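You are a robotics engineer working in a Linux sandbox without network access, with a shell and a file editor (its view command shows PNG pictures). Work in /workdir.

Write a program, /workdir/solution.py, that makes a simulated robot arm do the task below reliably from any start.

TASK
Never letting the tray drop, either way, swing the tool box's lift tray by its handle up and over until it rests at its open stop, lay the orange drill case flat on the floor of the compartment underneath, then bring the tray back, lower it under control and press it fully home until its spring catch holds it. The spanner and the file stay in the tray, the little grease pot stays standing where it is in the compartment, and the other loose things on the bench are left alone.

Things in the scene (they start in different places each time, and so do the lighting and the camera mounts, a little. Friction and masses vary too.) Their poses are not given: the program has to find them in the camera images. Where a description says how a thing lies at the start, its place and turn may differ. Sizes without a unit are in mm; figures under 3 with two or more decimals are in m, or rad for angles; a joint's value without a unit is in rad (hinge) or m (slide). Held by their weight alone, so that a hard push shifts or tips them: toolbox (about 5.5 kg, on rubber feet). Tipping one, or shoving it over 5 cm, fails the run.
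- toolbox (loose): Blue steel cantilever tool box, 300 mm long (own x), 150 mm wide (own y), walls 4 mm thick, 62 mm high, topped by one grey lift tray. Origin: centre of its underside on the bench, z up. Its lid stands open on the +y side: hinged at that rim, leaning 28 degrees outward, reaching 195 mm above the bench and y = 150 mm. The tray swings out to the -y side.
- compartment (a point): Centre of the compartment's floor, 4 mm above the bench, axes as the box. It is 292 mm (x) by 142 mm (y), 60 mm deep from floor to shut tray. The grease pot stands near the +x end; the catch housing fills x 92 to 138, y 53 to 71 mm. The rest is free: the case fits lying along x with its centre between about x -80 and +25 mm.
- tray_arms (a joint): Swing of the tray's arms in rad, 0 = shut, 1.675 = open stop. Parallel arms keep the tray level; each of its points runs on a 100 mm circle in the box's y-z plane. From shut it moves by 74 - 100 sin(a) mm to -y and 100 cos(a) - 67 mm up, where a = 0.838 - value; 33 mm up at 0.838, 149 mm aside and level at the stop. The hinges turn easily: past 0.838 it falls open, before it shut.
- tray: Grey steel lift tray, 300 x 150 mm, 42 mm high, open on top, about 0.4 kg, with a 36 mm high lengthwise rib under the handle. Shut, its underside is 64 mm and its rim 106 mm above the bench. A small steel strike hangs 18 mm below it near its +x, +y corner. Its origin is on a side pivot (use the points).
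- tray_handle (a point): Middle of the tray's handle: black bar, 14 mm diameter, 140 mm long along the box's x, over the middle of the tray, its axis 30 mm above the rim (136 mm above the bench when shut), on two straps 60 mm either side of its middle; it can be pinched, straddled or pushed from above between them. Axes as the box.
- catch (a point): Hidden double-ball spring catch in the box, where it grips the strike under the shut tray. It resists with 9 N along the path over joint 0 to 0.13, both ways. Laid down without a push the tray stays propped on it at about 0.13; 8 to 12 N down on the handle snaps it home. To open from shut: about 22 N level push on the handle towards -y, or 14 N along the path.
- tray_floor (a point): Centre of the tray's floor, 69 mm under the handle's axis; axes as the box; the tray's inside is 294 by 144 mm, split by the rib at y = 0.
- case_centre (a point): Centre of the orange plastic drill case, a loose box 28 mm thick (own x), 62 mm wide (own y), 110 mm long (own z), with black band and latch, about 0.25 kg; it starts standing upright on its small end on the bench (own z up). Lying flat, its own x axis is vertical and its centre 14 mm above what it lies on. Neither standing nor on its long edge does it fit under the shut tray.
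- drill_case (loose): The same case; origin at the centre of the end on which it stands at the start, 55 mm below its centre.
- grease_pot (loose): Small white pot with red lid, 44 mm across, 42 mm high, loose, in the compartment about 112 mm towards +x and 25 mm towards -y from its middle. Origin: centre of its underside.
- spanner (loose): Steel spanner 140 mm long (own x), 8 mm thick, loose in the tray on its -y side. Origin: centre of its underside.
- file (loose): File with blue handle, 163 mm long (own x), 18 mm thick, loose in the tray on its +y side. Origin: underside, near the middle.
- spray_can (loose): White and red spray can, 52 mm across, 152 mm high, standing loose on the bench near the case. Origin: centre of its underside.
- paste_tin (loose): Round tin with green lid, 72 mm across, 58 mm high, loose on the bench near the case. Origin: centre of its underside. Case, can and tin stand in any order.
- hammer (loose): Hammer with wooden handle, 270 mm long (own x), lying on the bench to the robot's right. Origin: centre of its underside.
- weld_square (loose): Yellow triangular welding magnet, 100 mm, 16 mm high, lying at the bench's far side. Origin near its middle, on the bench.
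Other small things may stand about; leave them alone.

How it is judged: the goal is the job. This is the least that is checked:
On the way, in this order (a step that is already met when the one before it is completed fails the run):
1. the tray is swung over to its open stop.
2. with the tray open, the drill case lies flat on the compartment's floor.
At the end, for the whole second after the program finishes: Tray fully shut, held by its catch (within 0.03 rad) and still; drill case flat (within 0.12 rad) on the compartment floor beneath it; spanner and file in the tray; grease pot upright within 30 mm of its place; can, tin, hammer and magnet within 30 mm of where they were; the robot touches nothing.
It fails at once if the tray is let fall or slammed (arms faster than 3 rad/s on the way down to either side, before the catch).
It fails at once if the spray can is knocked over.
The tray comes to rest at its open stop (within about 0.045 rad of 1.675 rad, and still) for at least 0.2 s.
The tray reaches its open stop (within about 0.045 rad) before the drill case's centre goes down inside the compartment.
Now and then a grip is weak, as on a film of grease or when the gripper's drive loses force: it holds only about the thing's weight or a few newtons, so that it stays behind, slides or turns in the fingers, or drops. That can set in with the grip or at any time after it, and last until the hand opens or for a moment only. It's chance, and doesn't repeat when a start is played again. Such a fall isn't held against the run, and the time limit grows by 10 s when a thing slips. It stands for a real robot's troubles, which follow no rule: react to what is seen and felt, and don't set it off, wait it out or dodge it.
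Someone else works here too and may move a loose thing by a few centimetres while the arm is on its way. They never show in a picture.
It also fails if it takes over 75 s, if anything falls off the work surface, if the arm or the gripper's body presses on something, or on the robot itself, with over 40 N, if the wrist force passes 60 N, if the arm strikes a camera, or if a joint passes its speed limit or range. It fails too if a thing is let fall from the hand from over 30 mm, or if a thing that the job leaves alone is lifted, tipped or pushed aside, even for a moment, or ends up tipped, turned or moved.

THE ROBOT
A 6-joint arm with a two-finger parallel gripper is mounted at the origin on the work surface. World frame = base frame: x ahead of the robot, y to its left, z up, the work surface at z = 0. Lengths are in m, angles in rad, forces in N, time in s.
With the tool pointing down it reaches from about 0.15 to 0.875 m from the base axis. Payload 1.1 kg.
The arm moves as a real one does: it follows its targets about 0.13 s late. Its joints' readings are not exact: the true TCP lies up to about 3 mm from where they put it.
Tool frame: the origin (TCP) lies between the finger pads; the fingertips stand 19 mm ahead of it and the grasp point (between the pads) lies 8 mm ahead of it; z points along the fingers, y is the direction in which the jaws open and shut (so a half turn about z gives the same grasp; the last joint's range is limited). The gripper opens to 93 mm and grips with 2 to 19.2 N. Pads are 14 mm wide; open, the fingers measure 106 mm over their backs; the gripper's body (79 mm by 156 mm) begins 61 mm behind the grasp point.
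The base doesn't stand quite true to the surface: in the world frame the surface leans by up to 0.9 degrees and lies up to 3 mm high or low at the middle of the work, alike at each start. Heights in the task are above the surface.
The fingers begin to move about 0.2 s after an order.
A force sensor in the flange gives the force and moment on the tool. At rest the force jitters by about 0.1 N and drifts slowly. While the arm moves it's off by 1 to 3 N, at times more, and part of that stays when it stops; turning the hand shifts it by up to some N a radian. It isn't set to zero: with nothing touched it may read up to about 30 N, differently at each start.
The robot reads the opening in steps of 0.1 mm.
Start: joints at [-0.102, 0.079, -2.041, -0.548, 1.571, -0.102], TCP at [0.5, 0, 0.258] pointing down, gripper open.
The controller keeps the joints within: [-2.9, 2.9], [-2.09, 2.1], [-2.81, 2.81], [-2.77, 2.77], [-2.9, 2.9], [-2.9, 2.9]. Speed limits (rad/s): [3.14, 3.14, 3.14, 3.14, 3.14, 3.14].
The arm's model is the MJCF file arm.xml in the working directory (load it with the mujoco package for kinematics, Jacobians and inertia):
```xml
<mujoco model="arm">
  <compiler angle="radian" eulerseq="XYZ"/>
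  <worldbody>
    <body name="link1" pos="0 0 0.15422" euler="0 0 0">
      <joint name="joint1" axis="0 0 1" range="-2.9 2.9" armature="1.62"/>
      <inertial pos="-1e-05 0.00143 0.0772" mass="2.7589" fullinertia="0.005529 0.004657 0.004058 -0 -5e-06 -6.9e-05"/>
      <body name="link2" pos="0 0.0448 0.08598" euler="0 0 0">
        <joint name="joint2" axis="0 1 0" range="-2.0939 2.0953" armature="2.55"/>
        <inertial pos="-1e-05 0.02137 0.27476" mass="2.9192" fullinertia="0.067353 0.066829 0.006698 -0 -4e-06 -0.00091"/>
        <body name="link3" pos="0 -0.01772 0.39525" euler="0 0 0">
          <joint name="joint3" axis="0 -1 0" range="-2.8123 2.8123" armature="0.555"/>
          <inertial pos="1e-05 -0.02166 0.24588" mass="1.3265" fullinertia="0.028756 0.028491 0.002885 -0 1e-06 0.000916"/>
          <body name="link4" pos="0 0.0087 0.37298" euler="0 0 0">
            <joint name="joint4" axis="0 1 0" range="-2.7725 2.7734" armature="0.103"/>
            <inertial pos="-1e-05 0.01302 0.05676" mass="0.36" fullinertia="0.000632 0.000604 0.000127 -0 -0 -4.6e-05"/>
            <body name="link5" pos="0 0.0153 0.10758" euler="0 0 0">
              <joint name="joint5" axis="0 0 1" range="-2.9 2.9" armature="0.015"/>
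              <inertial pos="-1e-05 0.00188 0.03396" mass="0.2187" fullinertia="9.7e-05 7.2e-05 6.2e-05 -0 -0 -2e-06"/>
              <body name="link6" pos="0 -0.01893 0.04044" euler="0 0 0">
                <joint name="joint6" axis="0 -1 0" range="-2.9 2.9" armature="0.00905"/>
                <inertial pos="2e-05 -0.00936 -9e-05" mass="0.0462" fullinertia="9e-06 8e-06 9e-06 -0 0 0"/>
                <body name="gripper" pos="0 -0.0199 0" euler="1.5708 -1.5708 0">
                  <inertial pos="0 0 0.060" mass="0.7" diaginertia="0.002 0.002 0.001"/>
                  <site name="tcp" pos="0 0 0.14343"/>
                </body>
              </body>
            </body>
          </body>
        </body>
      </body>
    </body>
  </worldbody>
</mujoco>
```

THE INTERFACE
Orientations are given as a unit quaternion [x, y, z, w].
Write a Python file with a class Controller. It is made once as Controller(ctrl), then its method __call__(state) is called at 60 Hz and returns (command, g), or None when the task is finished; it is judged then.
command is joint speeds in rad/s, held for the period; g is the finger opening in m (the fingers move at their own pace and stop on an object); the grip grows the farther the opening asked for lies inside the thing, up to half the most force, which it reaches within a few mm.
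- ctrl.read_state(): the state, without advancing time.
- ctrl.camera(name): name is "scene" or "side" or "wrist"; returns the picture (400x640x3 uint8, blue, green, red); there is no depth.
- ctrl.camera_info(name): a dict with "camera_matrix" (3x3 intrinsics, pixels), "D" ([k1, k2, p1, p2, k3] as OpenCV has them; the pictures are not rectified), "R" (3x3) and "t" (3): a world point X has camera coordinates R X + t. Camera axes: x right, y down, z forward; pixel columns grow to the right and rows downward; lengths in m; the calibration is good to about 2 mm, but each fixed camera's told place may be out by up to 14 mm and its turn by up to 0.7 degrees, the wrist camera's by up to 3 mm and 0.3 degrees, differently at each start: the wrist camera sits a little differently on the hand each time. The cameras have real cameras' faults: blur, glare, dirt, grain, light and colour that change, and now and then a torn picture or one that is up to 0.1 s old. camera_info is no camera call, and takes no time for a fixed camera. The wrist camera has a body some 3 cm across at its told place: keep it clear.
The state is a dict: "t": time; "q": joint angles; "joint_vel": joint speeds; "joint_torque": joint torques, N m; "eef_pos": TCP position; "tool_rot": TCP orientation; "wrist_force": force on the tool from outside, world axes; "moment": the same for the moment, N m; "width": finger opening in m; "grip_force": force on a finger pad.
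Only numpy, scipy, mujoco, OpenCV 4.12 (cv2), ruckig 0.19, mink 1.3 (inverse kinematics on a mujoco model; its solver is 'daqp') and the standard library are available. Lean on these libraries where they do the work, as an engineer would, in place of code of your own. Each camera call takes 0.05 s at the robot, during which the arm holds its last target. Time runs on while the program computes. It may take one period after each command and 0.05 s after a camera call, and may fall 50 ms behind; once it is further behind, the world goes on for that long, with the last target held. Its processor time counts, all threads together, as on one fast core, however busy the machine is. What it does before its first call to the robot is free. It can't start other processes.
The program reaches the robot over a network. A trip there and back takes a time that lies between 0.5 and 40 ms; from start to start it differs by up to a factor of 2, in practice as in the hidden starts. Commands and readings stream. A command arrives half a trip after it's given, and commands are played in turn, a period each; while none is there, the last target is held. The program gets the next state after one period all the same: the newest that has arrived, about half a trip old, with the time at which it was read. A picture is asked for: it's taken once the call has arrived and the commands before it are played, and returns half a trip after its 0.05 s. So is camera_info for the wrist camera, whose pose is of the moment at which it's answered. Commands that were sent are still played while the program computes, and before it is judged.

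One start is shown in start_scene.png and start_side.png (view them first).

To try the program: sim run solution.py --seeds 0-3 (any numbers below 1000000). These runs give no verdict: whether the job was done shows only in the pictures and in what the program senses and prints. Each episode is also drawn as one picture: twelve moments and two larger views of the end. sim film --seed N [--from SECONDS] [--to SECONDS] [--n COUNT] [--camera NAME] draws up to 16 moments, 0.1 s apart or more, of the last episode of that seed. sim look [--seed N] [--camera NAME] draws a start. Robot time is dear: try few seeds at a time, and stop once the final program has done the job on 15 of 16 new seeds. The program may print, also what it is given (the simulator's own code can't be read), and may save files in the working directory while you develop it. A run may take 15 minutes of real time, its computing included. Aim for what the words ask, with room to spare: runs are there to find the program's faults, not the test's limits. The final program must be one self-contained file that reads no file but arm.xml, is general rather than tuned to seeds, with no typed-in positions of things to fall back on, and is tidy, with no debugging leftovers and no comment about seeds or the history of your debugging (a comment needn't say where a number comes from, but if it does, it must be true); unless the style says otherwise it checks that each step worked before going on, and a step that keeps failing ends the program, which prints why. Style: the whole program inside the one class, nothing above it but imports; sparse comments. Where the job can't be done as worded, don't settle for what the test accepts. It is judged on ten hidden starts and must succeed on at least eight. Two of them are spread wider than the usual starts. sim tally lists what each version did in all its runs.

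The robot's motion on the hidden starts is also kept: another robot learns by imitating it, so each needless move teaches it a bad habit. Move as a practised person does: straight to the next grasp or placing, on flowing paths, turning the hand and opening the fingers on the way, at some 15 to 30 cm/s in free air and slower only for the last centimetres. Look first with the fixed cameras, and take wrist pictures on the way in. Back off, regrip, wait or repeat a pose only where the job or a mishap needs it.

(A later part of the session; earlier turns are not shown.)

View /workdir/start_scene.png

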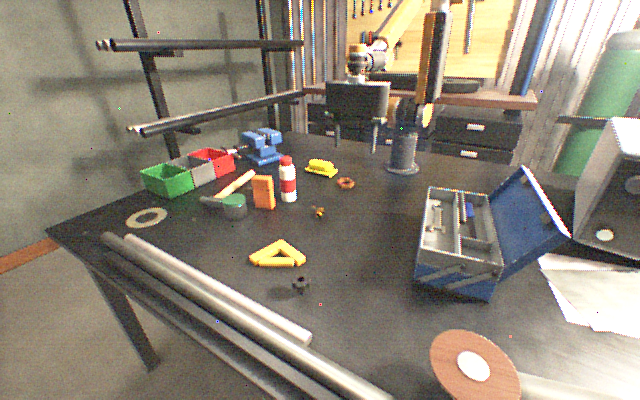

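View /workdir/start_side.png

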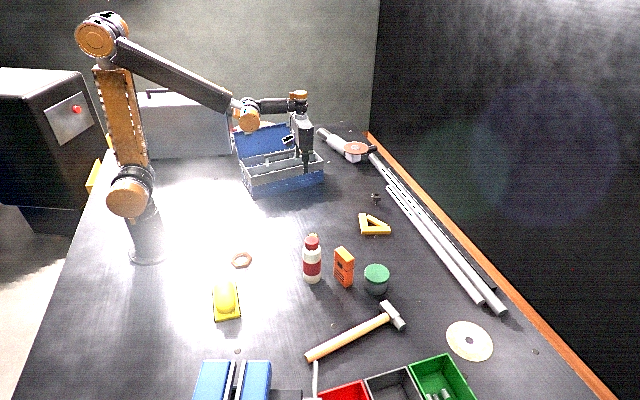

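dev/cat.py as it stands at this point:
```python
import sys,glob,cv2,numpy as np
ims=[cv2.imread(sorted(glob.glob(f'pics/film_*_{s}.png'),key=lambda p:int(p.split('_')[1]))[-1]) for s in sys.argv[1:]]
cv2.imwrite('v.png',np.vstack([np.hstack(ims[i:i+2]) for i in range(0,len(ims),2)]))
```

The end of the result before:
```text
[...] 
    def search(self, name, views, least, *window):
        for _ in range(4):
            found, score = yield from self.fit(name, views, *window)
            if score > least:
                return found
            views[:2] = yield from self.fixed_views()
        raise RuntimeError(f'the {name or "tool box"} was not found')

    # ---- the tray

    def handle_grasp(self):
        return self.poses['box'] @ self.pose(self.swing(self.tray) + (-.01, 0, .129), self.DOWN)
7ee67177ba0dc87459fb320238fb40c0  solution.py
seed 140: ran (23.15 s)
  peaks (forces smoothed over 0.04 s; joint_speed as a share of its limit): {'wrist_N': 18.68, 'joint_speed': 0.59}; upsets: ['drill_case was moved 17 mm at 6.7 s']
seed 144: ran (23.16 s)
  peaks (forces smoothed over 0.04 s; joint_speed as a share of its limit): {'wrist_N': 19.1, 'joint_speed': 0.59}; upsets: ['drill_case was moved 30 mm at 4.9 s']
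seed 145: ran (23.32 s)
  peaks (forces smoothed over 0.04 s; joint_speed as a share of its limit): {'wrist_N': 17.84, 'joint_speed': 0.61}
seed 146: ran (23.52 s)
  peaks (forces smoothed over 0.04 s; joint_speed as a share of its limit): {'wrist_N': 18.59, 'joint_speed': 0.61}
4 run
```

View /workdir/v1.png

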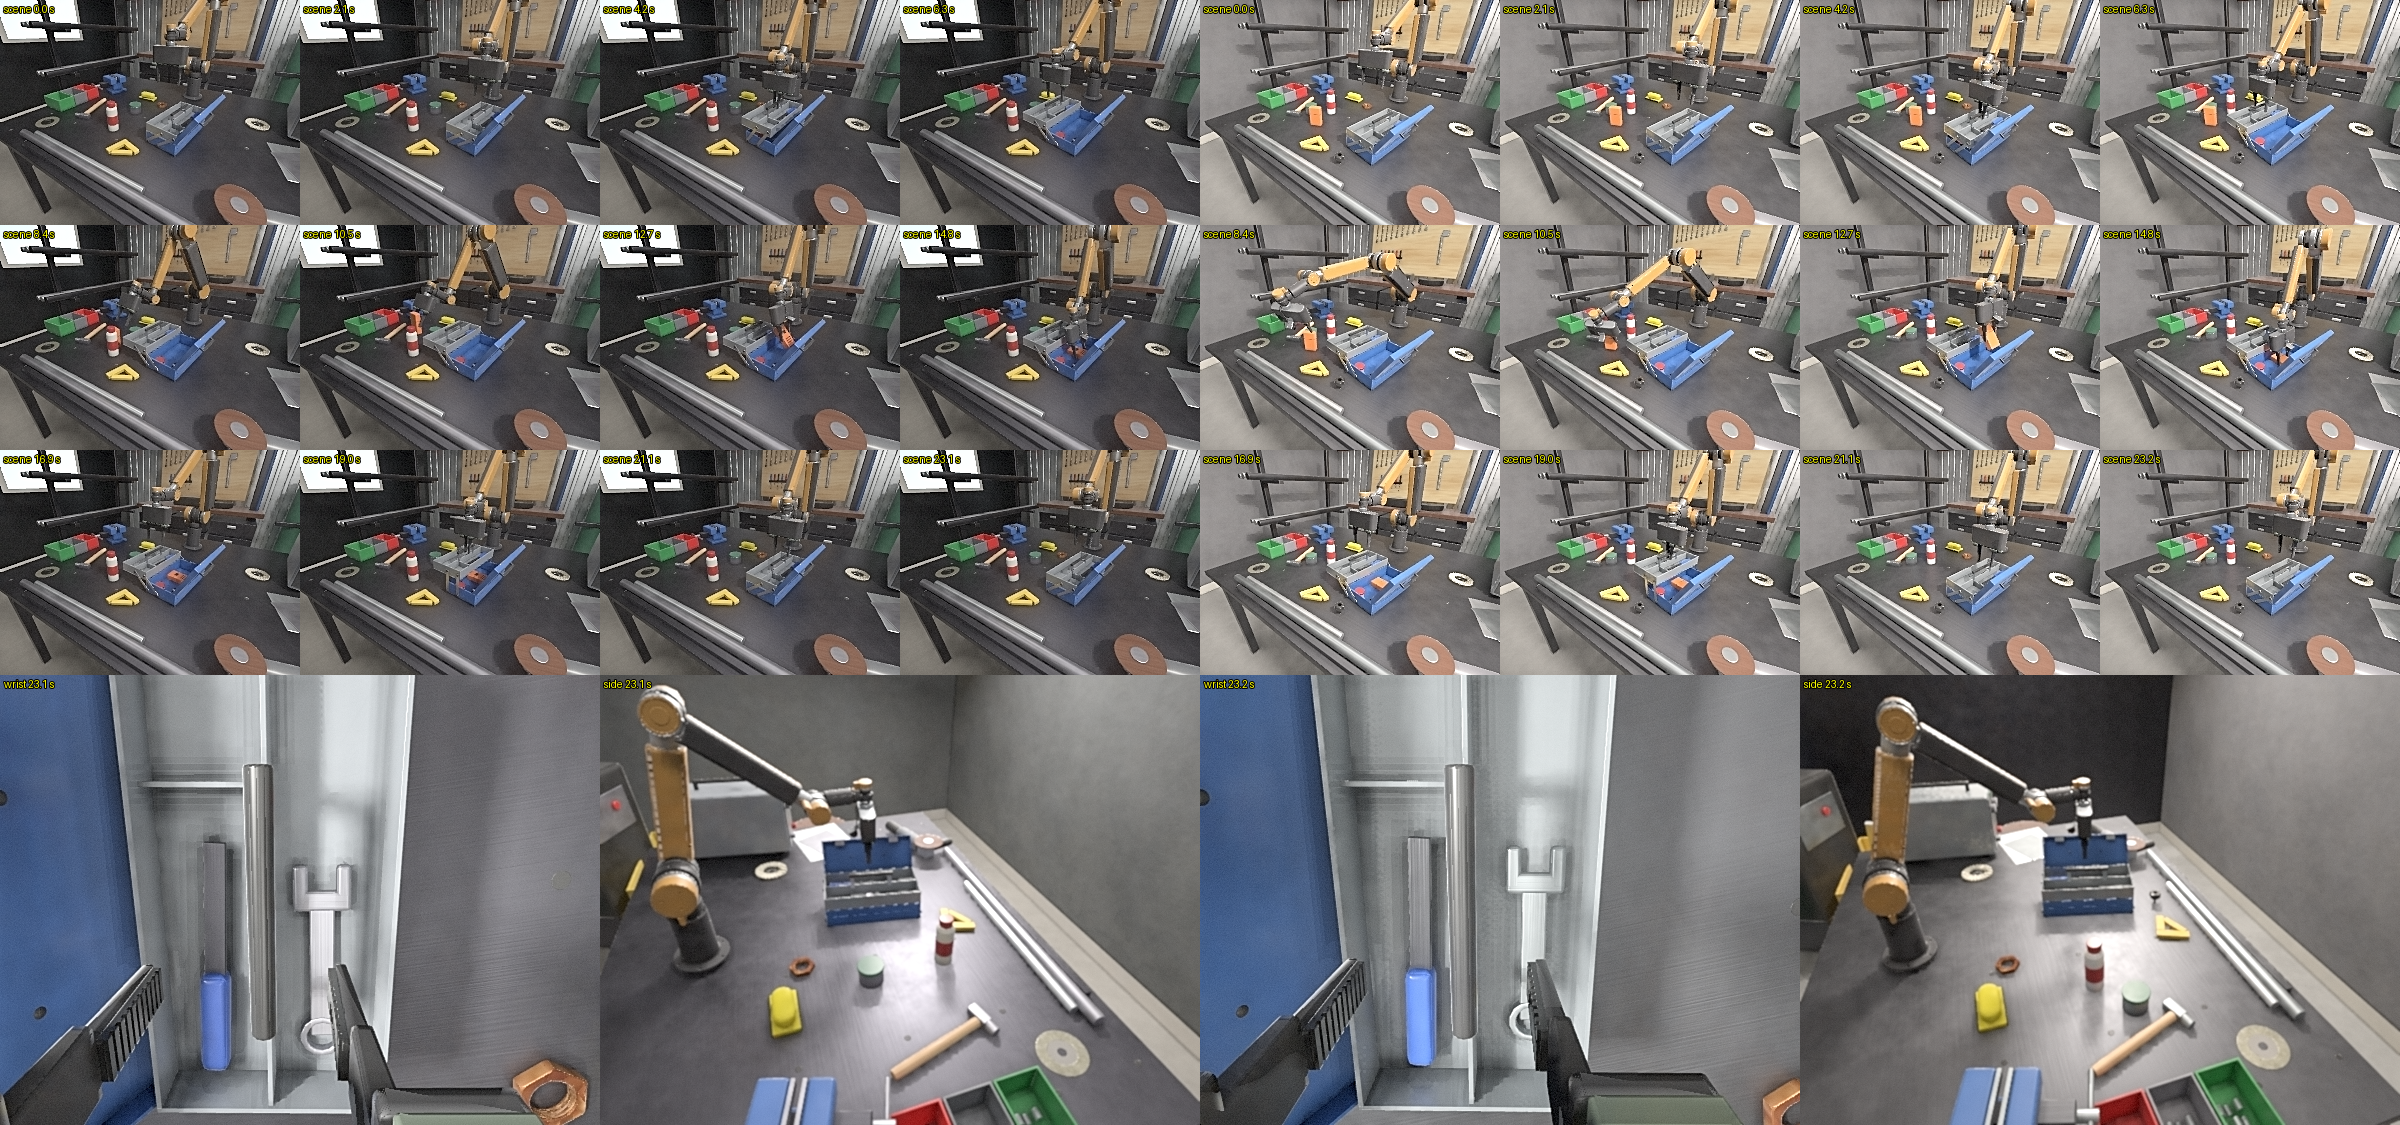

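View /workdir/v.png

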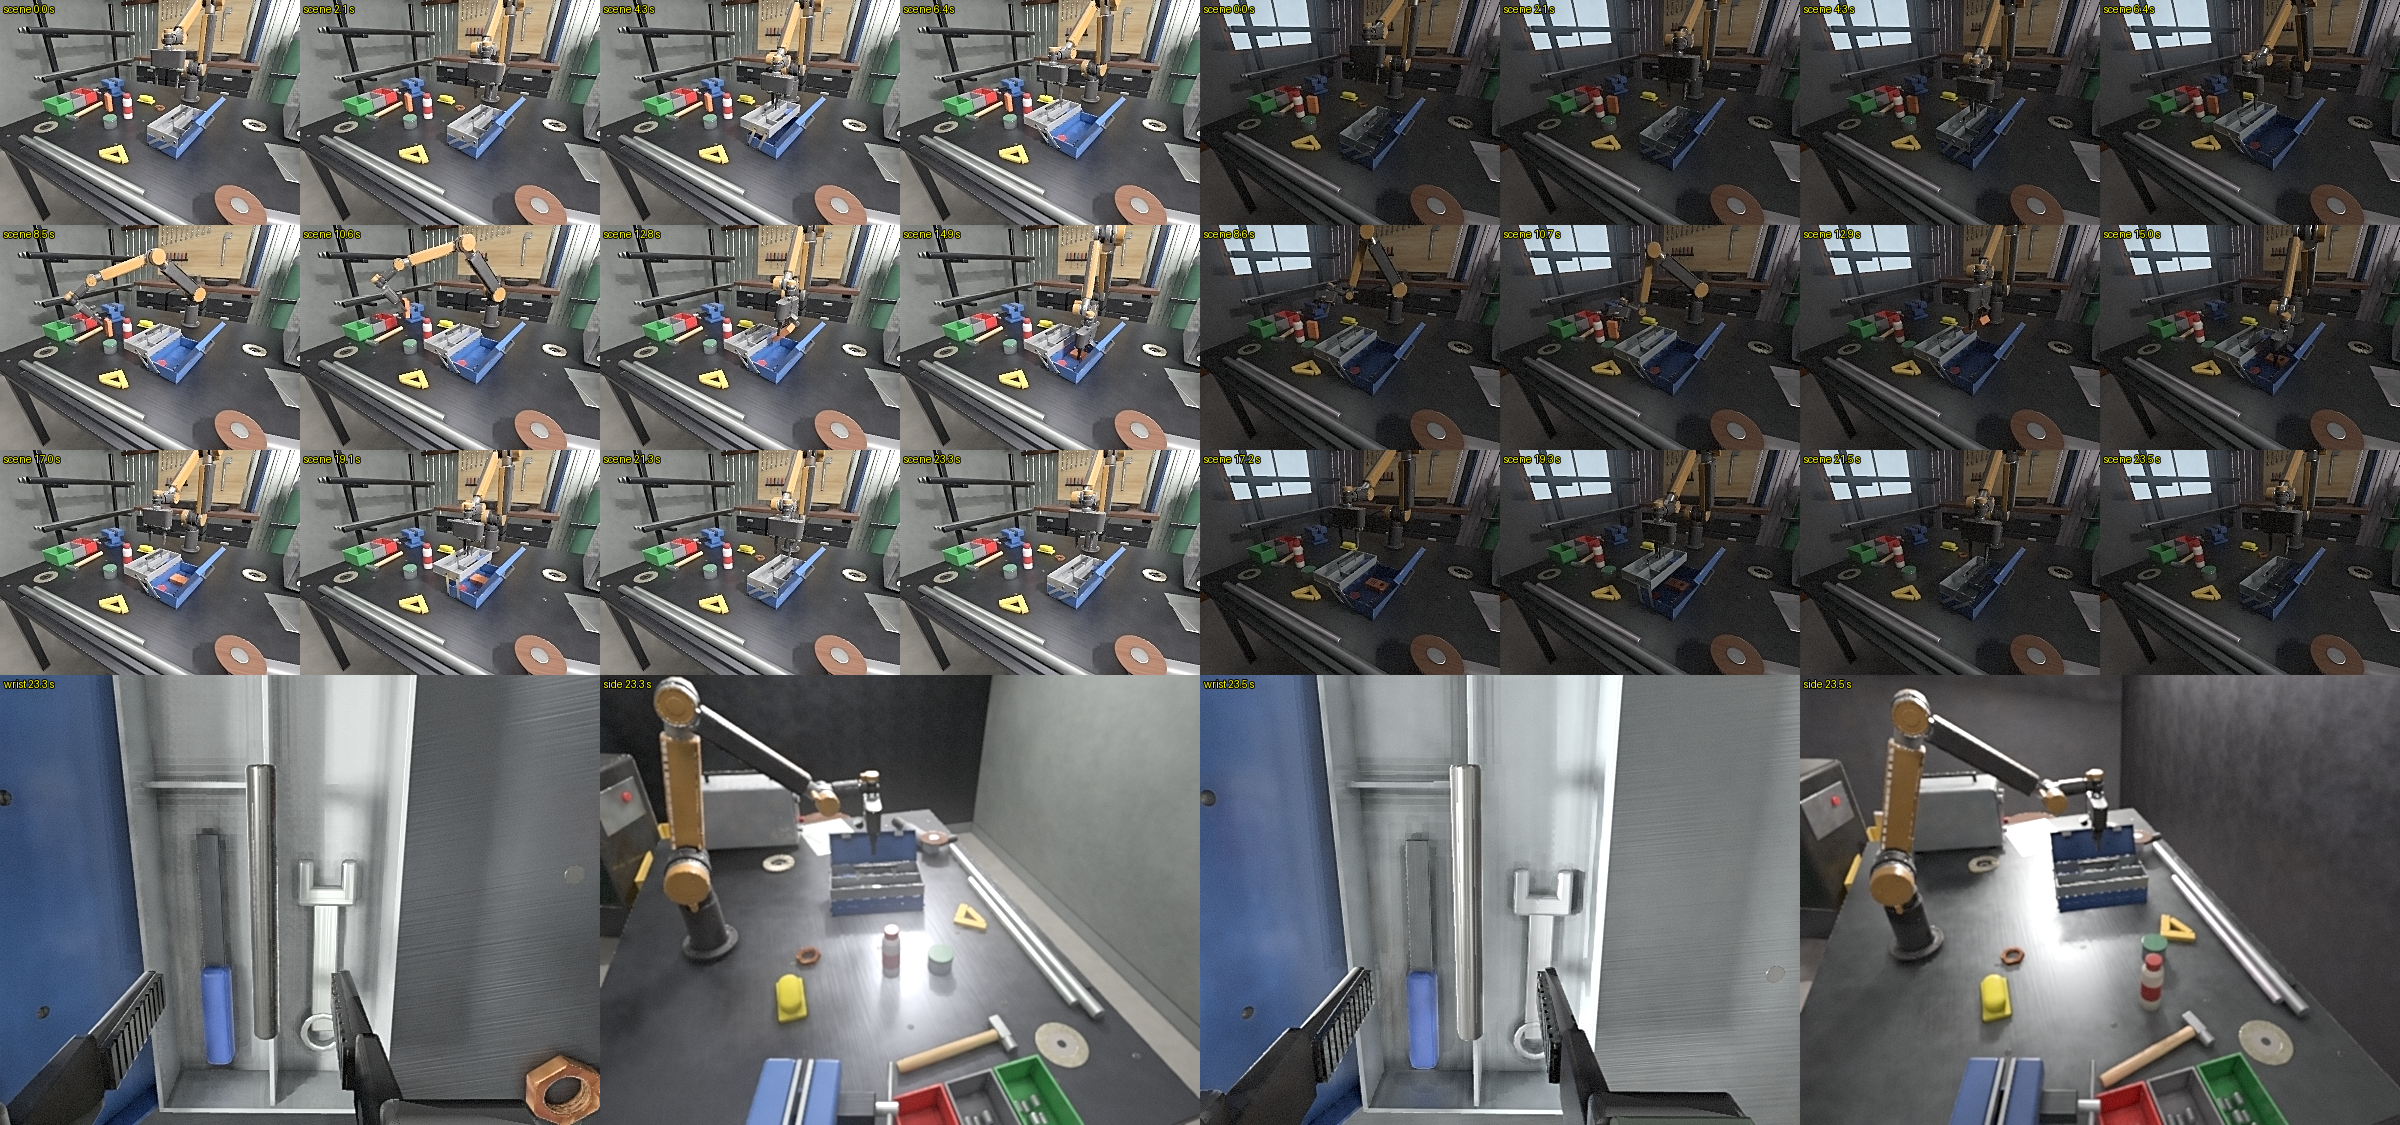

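```bash
cd /workdir && sim run solution.py --seeds 147-150 | grep -v drawn; python dev/cat.py 147 148; cp v.png v1.png; python dev/cat.py 149 150
```

View /workdir/v1.png

View /workdir/v.png

```text
seed 147: ran (22.87 s)
  peaks (forces smoothed over 0.04 s; joint_speed as a share of its limit): {'wrist_N': 18.84, 'joint_speed': 0.48}; upsets: ['drill_case was moved 27 mm at 7.1 s']
seed 148: ran (22.91 s)
  peaks (forces smoothed over 0.04 s; joint_speed as a share of its limit): {'wrist_N': 21.03, 'joint_speed': 0.61}
seed 149: ran (21.97 s)
  peaks (forces smoothed over 0.04 s; joint_speed as a share of its limit): {'wrist_N': 20.72, 'joint_speed': 0.61}; upsets: ['drill_case was moved 23 mm at 6.8 s']
seed 150: ran (22.19 s)
  peaks (forces smoothed over 0.04 s; joint_speed as a share of its limit): {'wrist_N': 18.5, 'joint_speed': 0.57}
4 run
```

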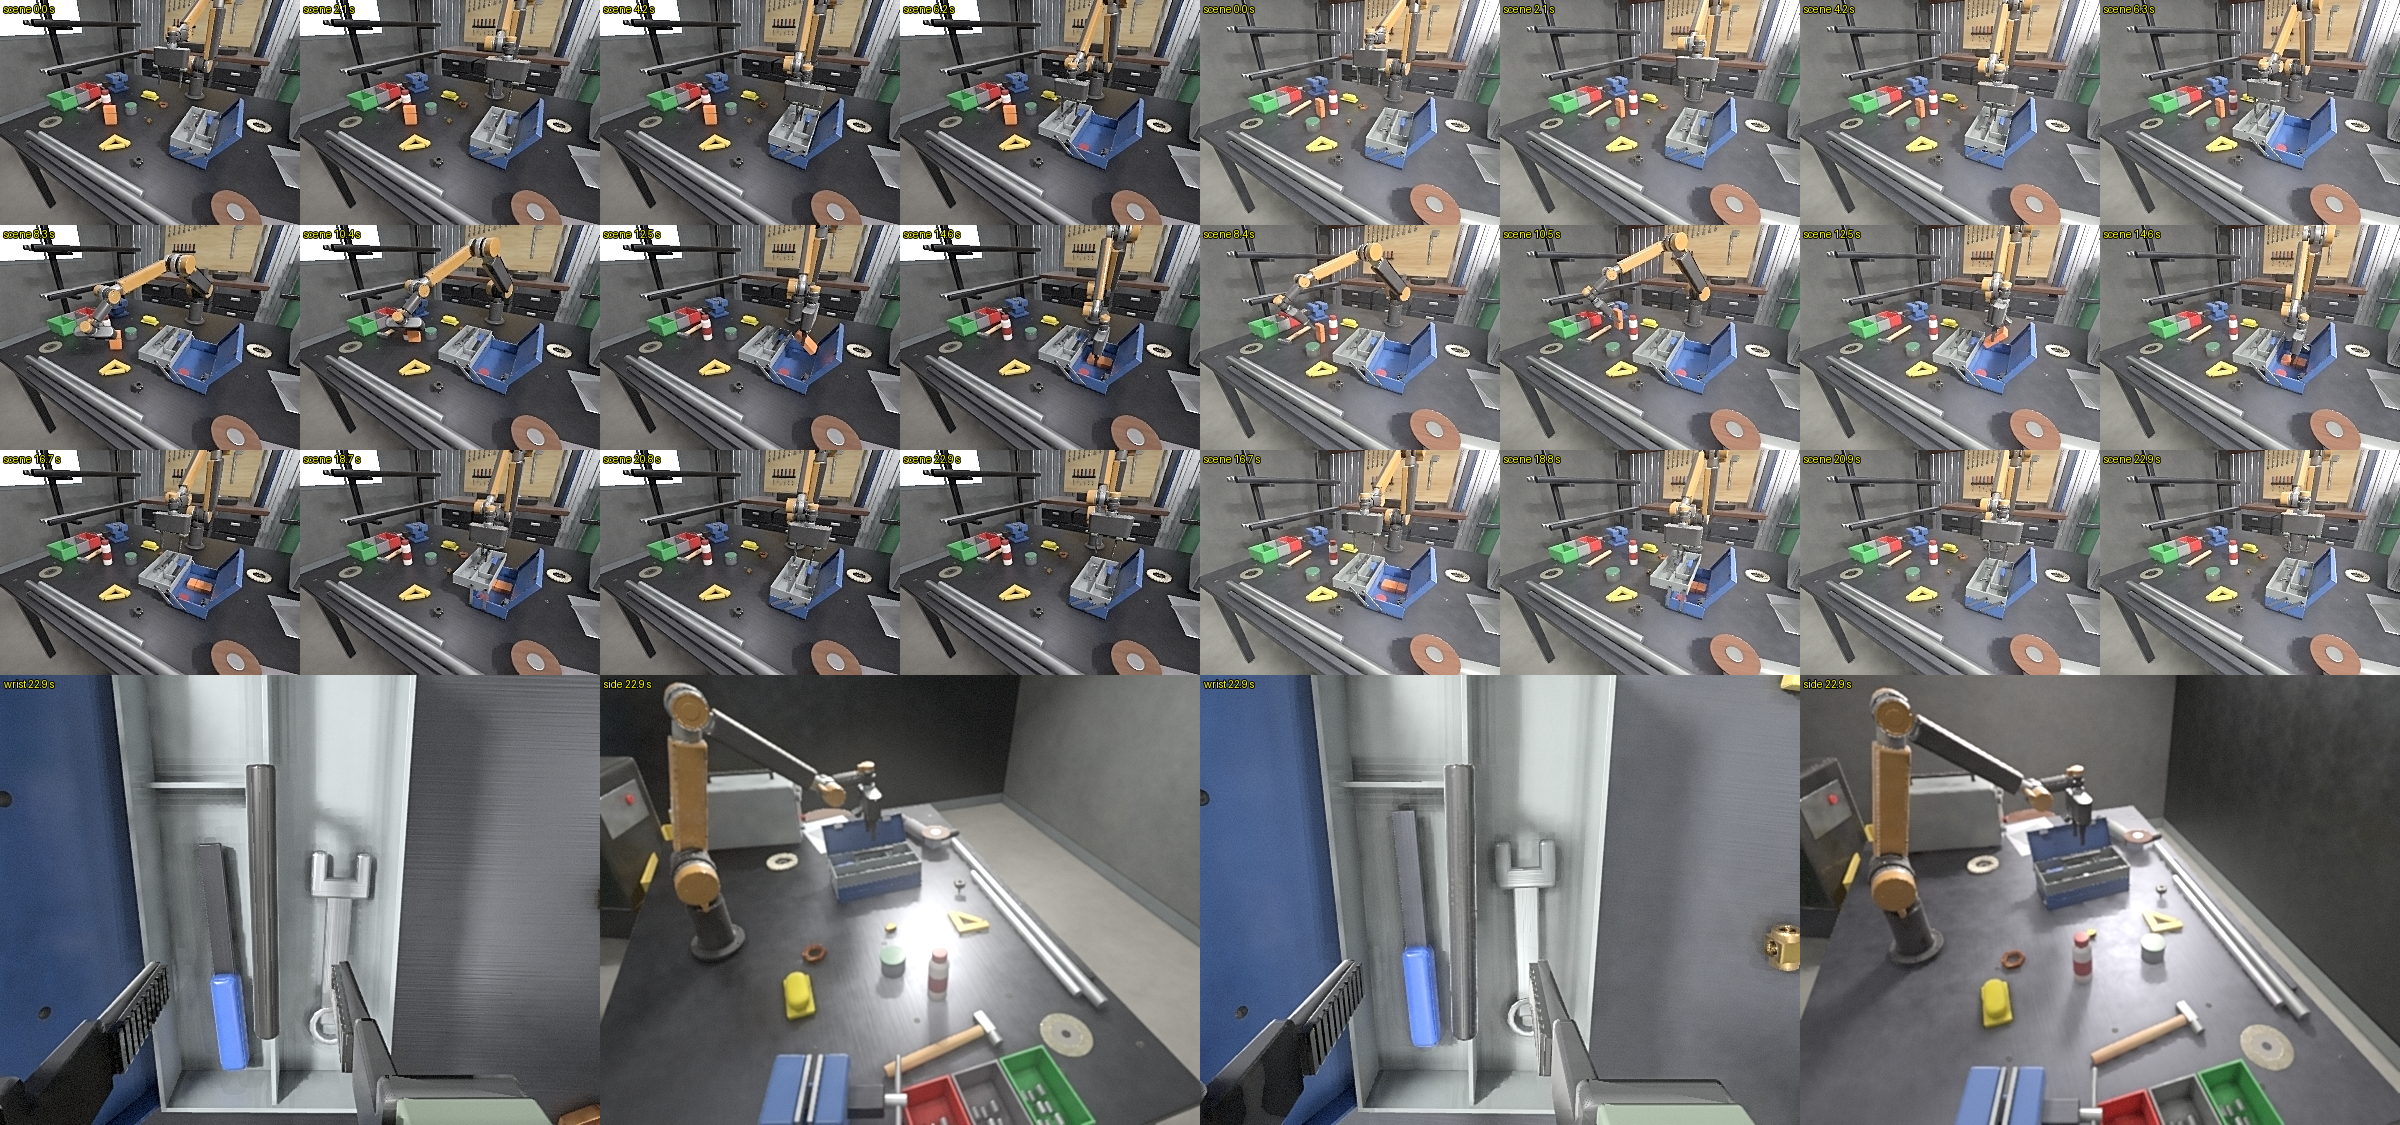

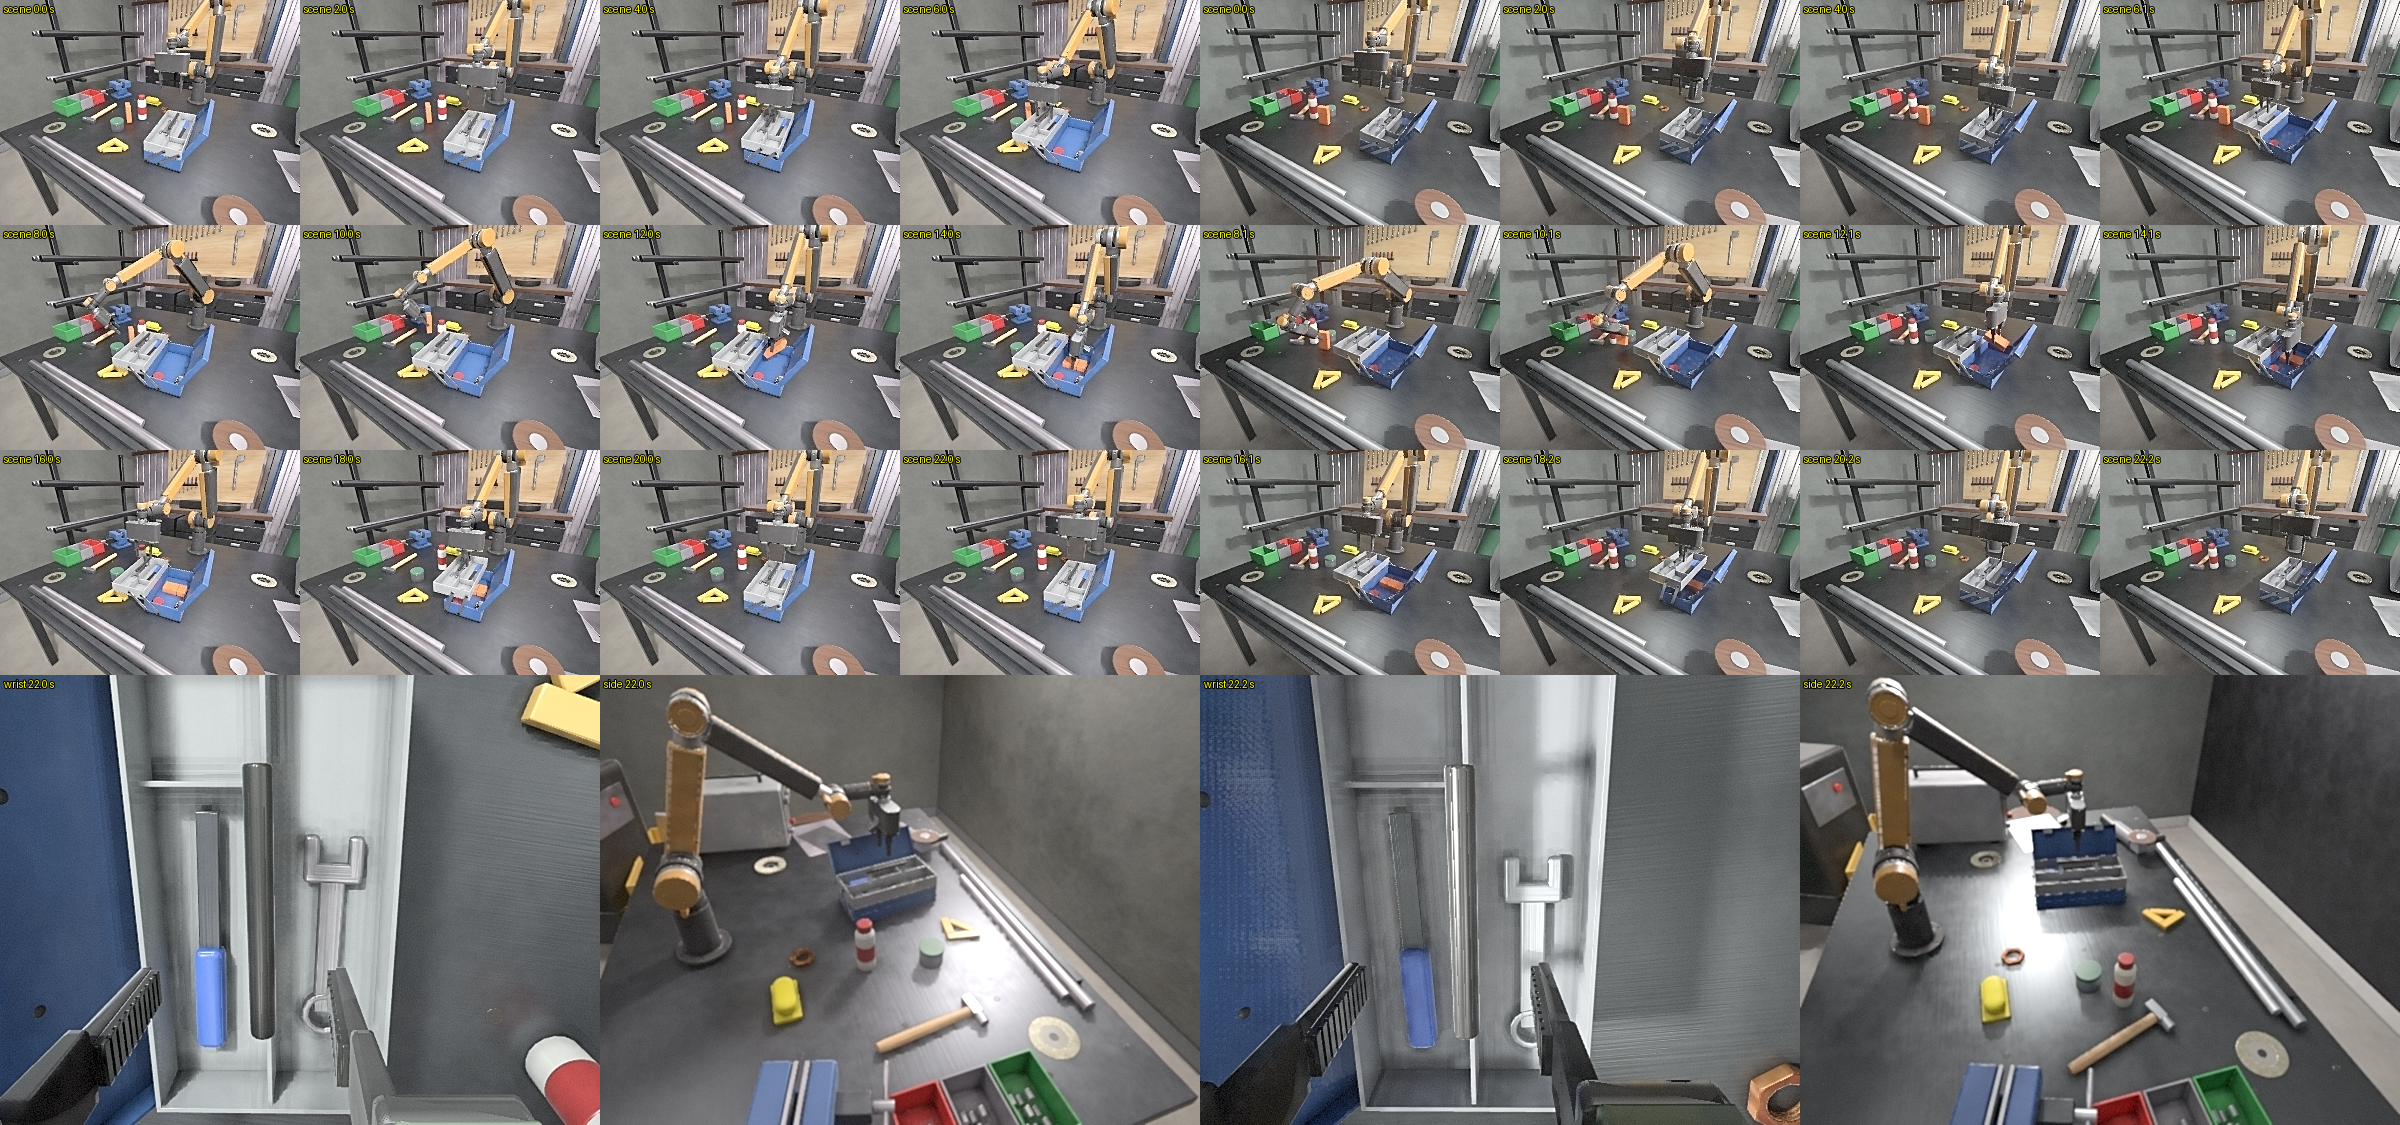

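```bash
cd /workdir && sim run solution.py --seeds 151-154 | grep -v drawn; python dev/cat.py 151 152; cp v.png v1.png; python dev/cat.py 153 154
```

View /workdir/v1.png

View /workdir/v.png

```text
seed 151: ran (22.87 s)
  peaks (forces smoothed over 0.04 s; joint_speed as a share of its limit): {'wrist_N': 21.02, 'joint_speed': 0.58}
seed 152: ran (28.74 s)
  peaks (forces smoothed over 0.04 s; joint_speed as a share of its limit): {'wrist_N': 19.75, 'joint_speed': 0.61}; upsets: ['drill_case was moved 19 mm at 1.8 s']
seed 153: ran (22.69 s)
  peaks (forces smoothed over 0.04 s; joint_speed as a share of its limit): {'wrist_N': 19.65, 'joint_speed': 0.61}; upsets: ['drill_case was moved 26 mm at 4.5 s']
seed 154: ran (23.37 s)
  peaks (forces smoothed over 0.04 s; joint_speed as a share of its limit): {'wrist_N': 18.96, 'joint_speed': 0.61}
4 run
```

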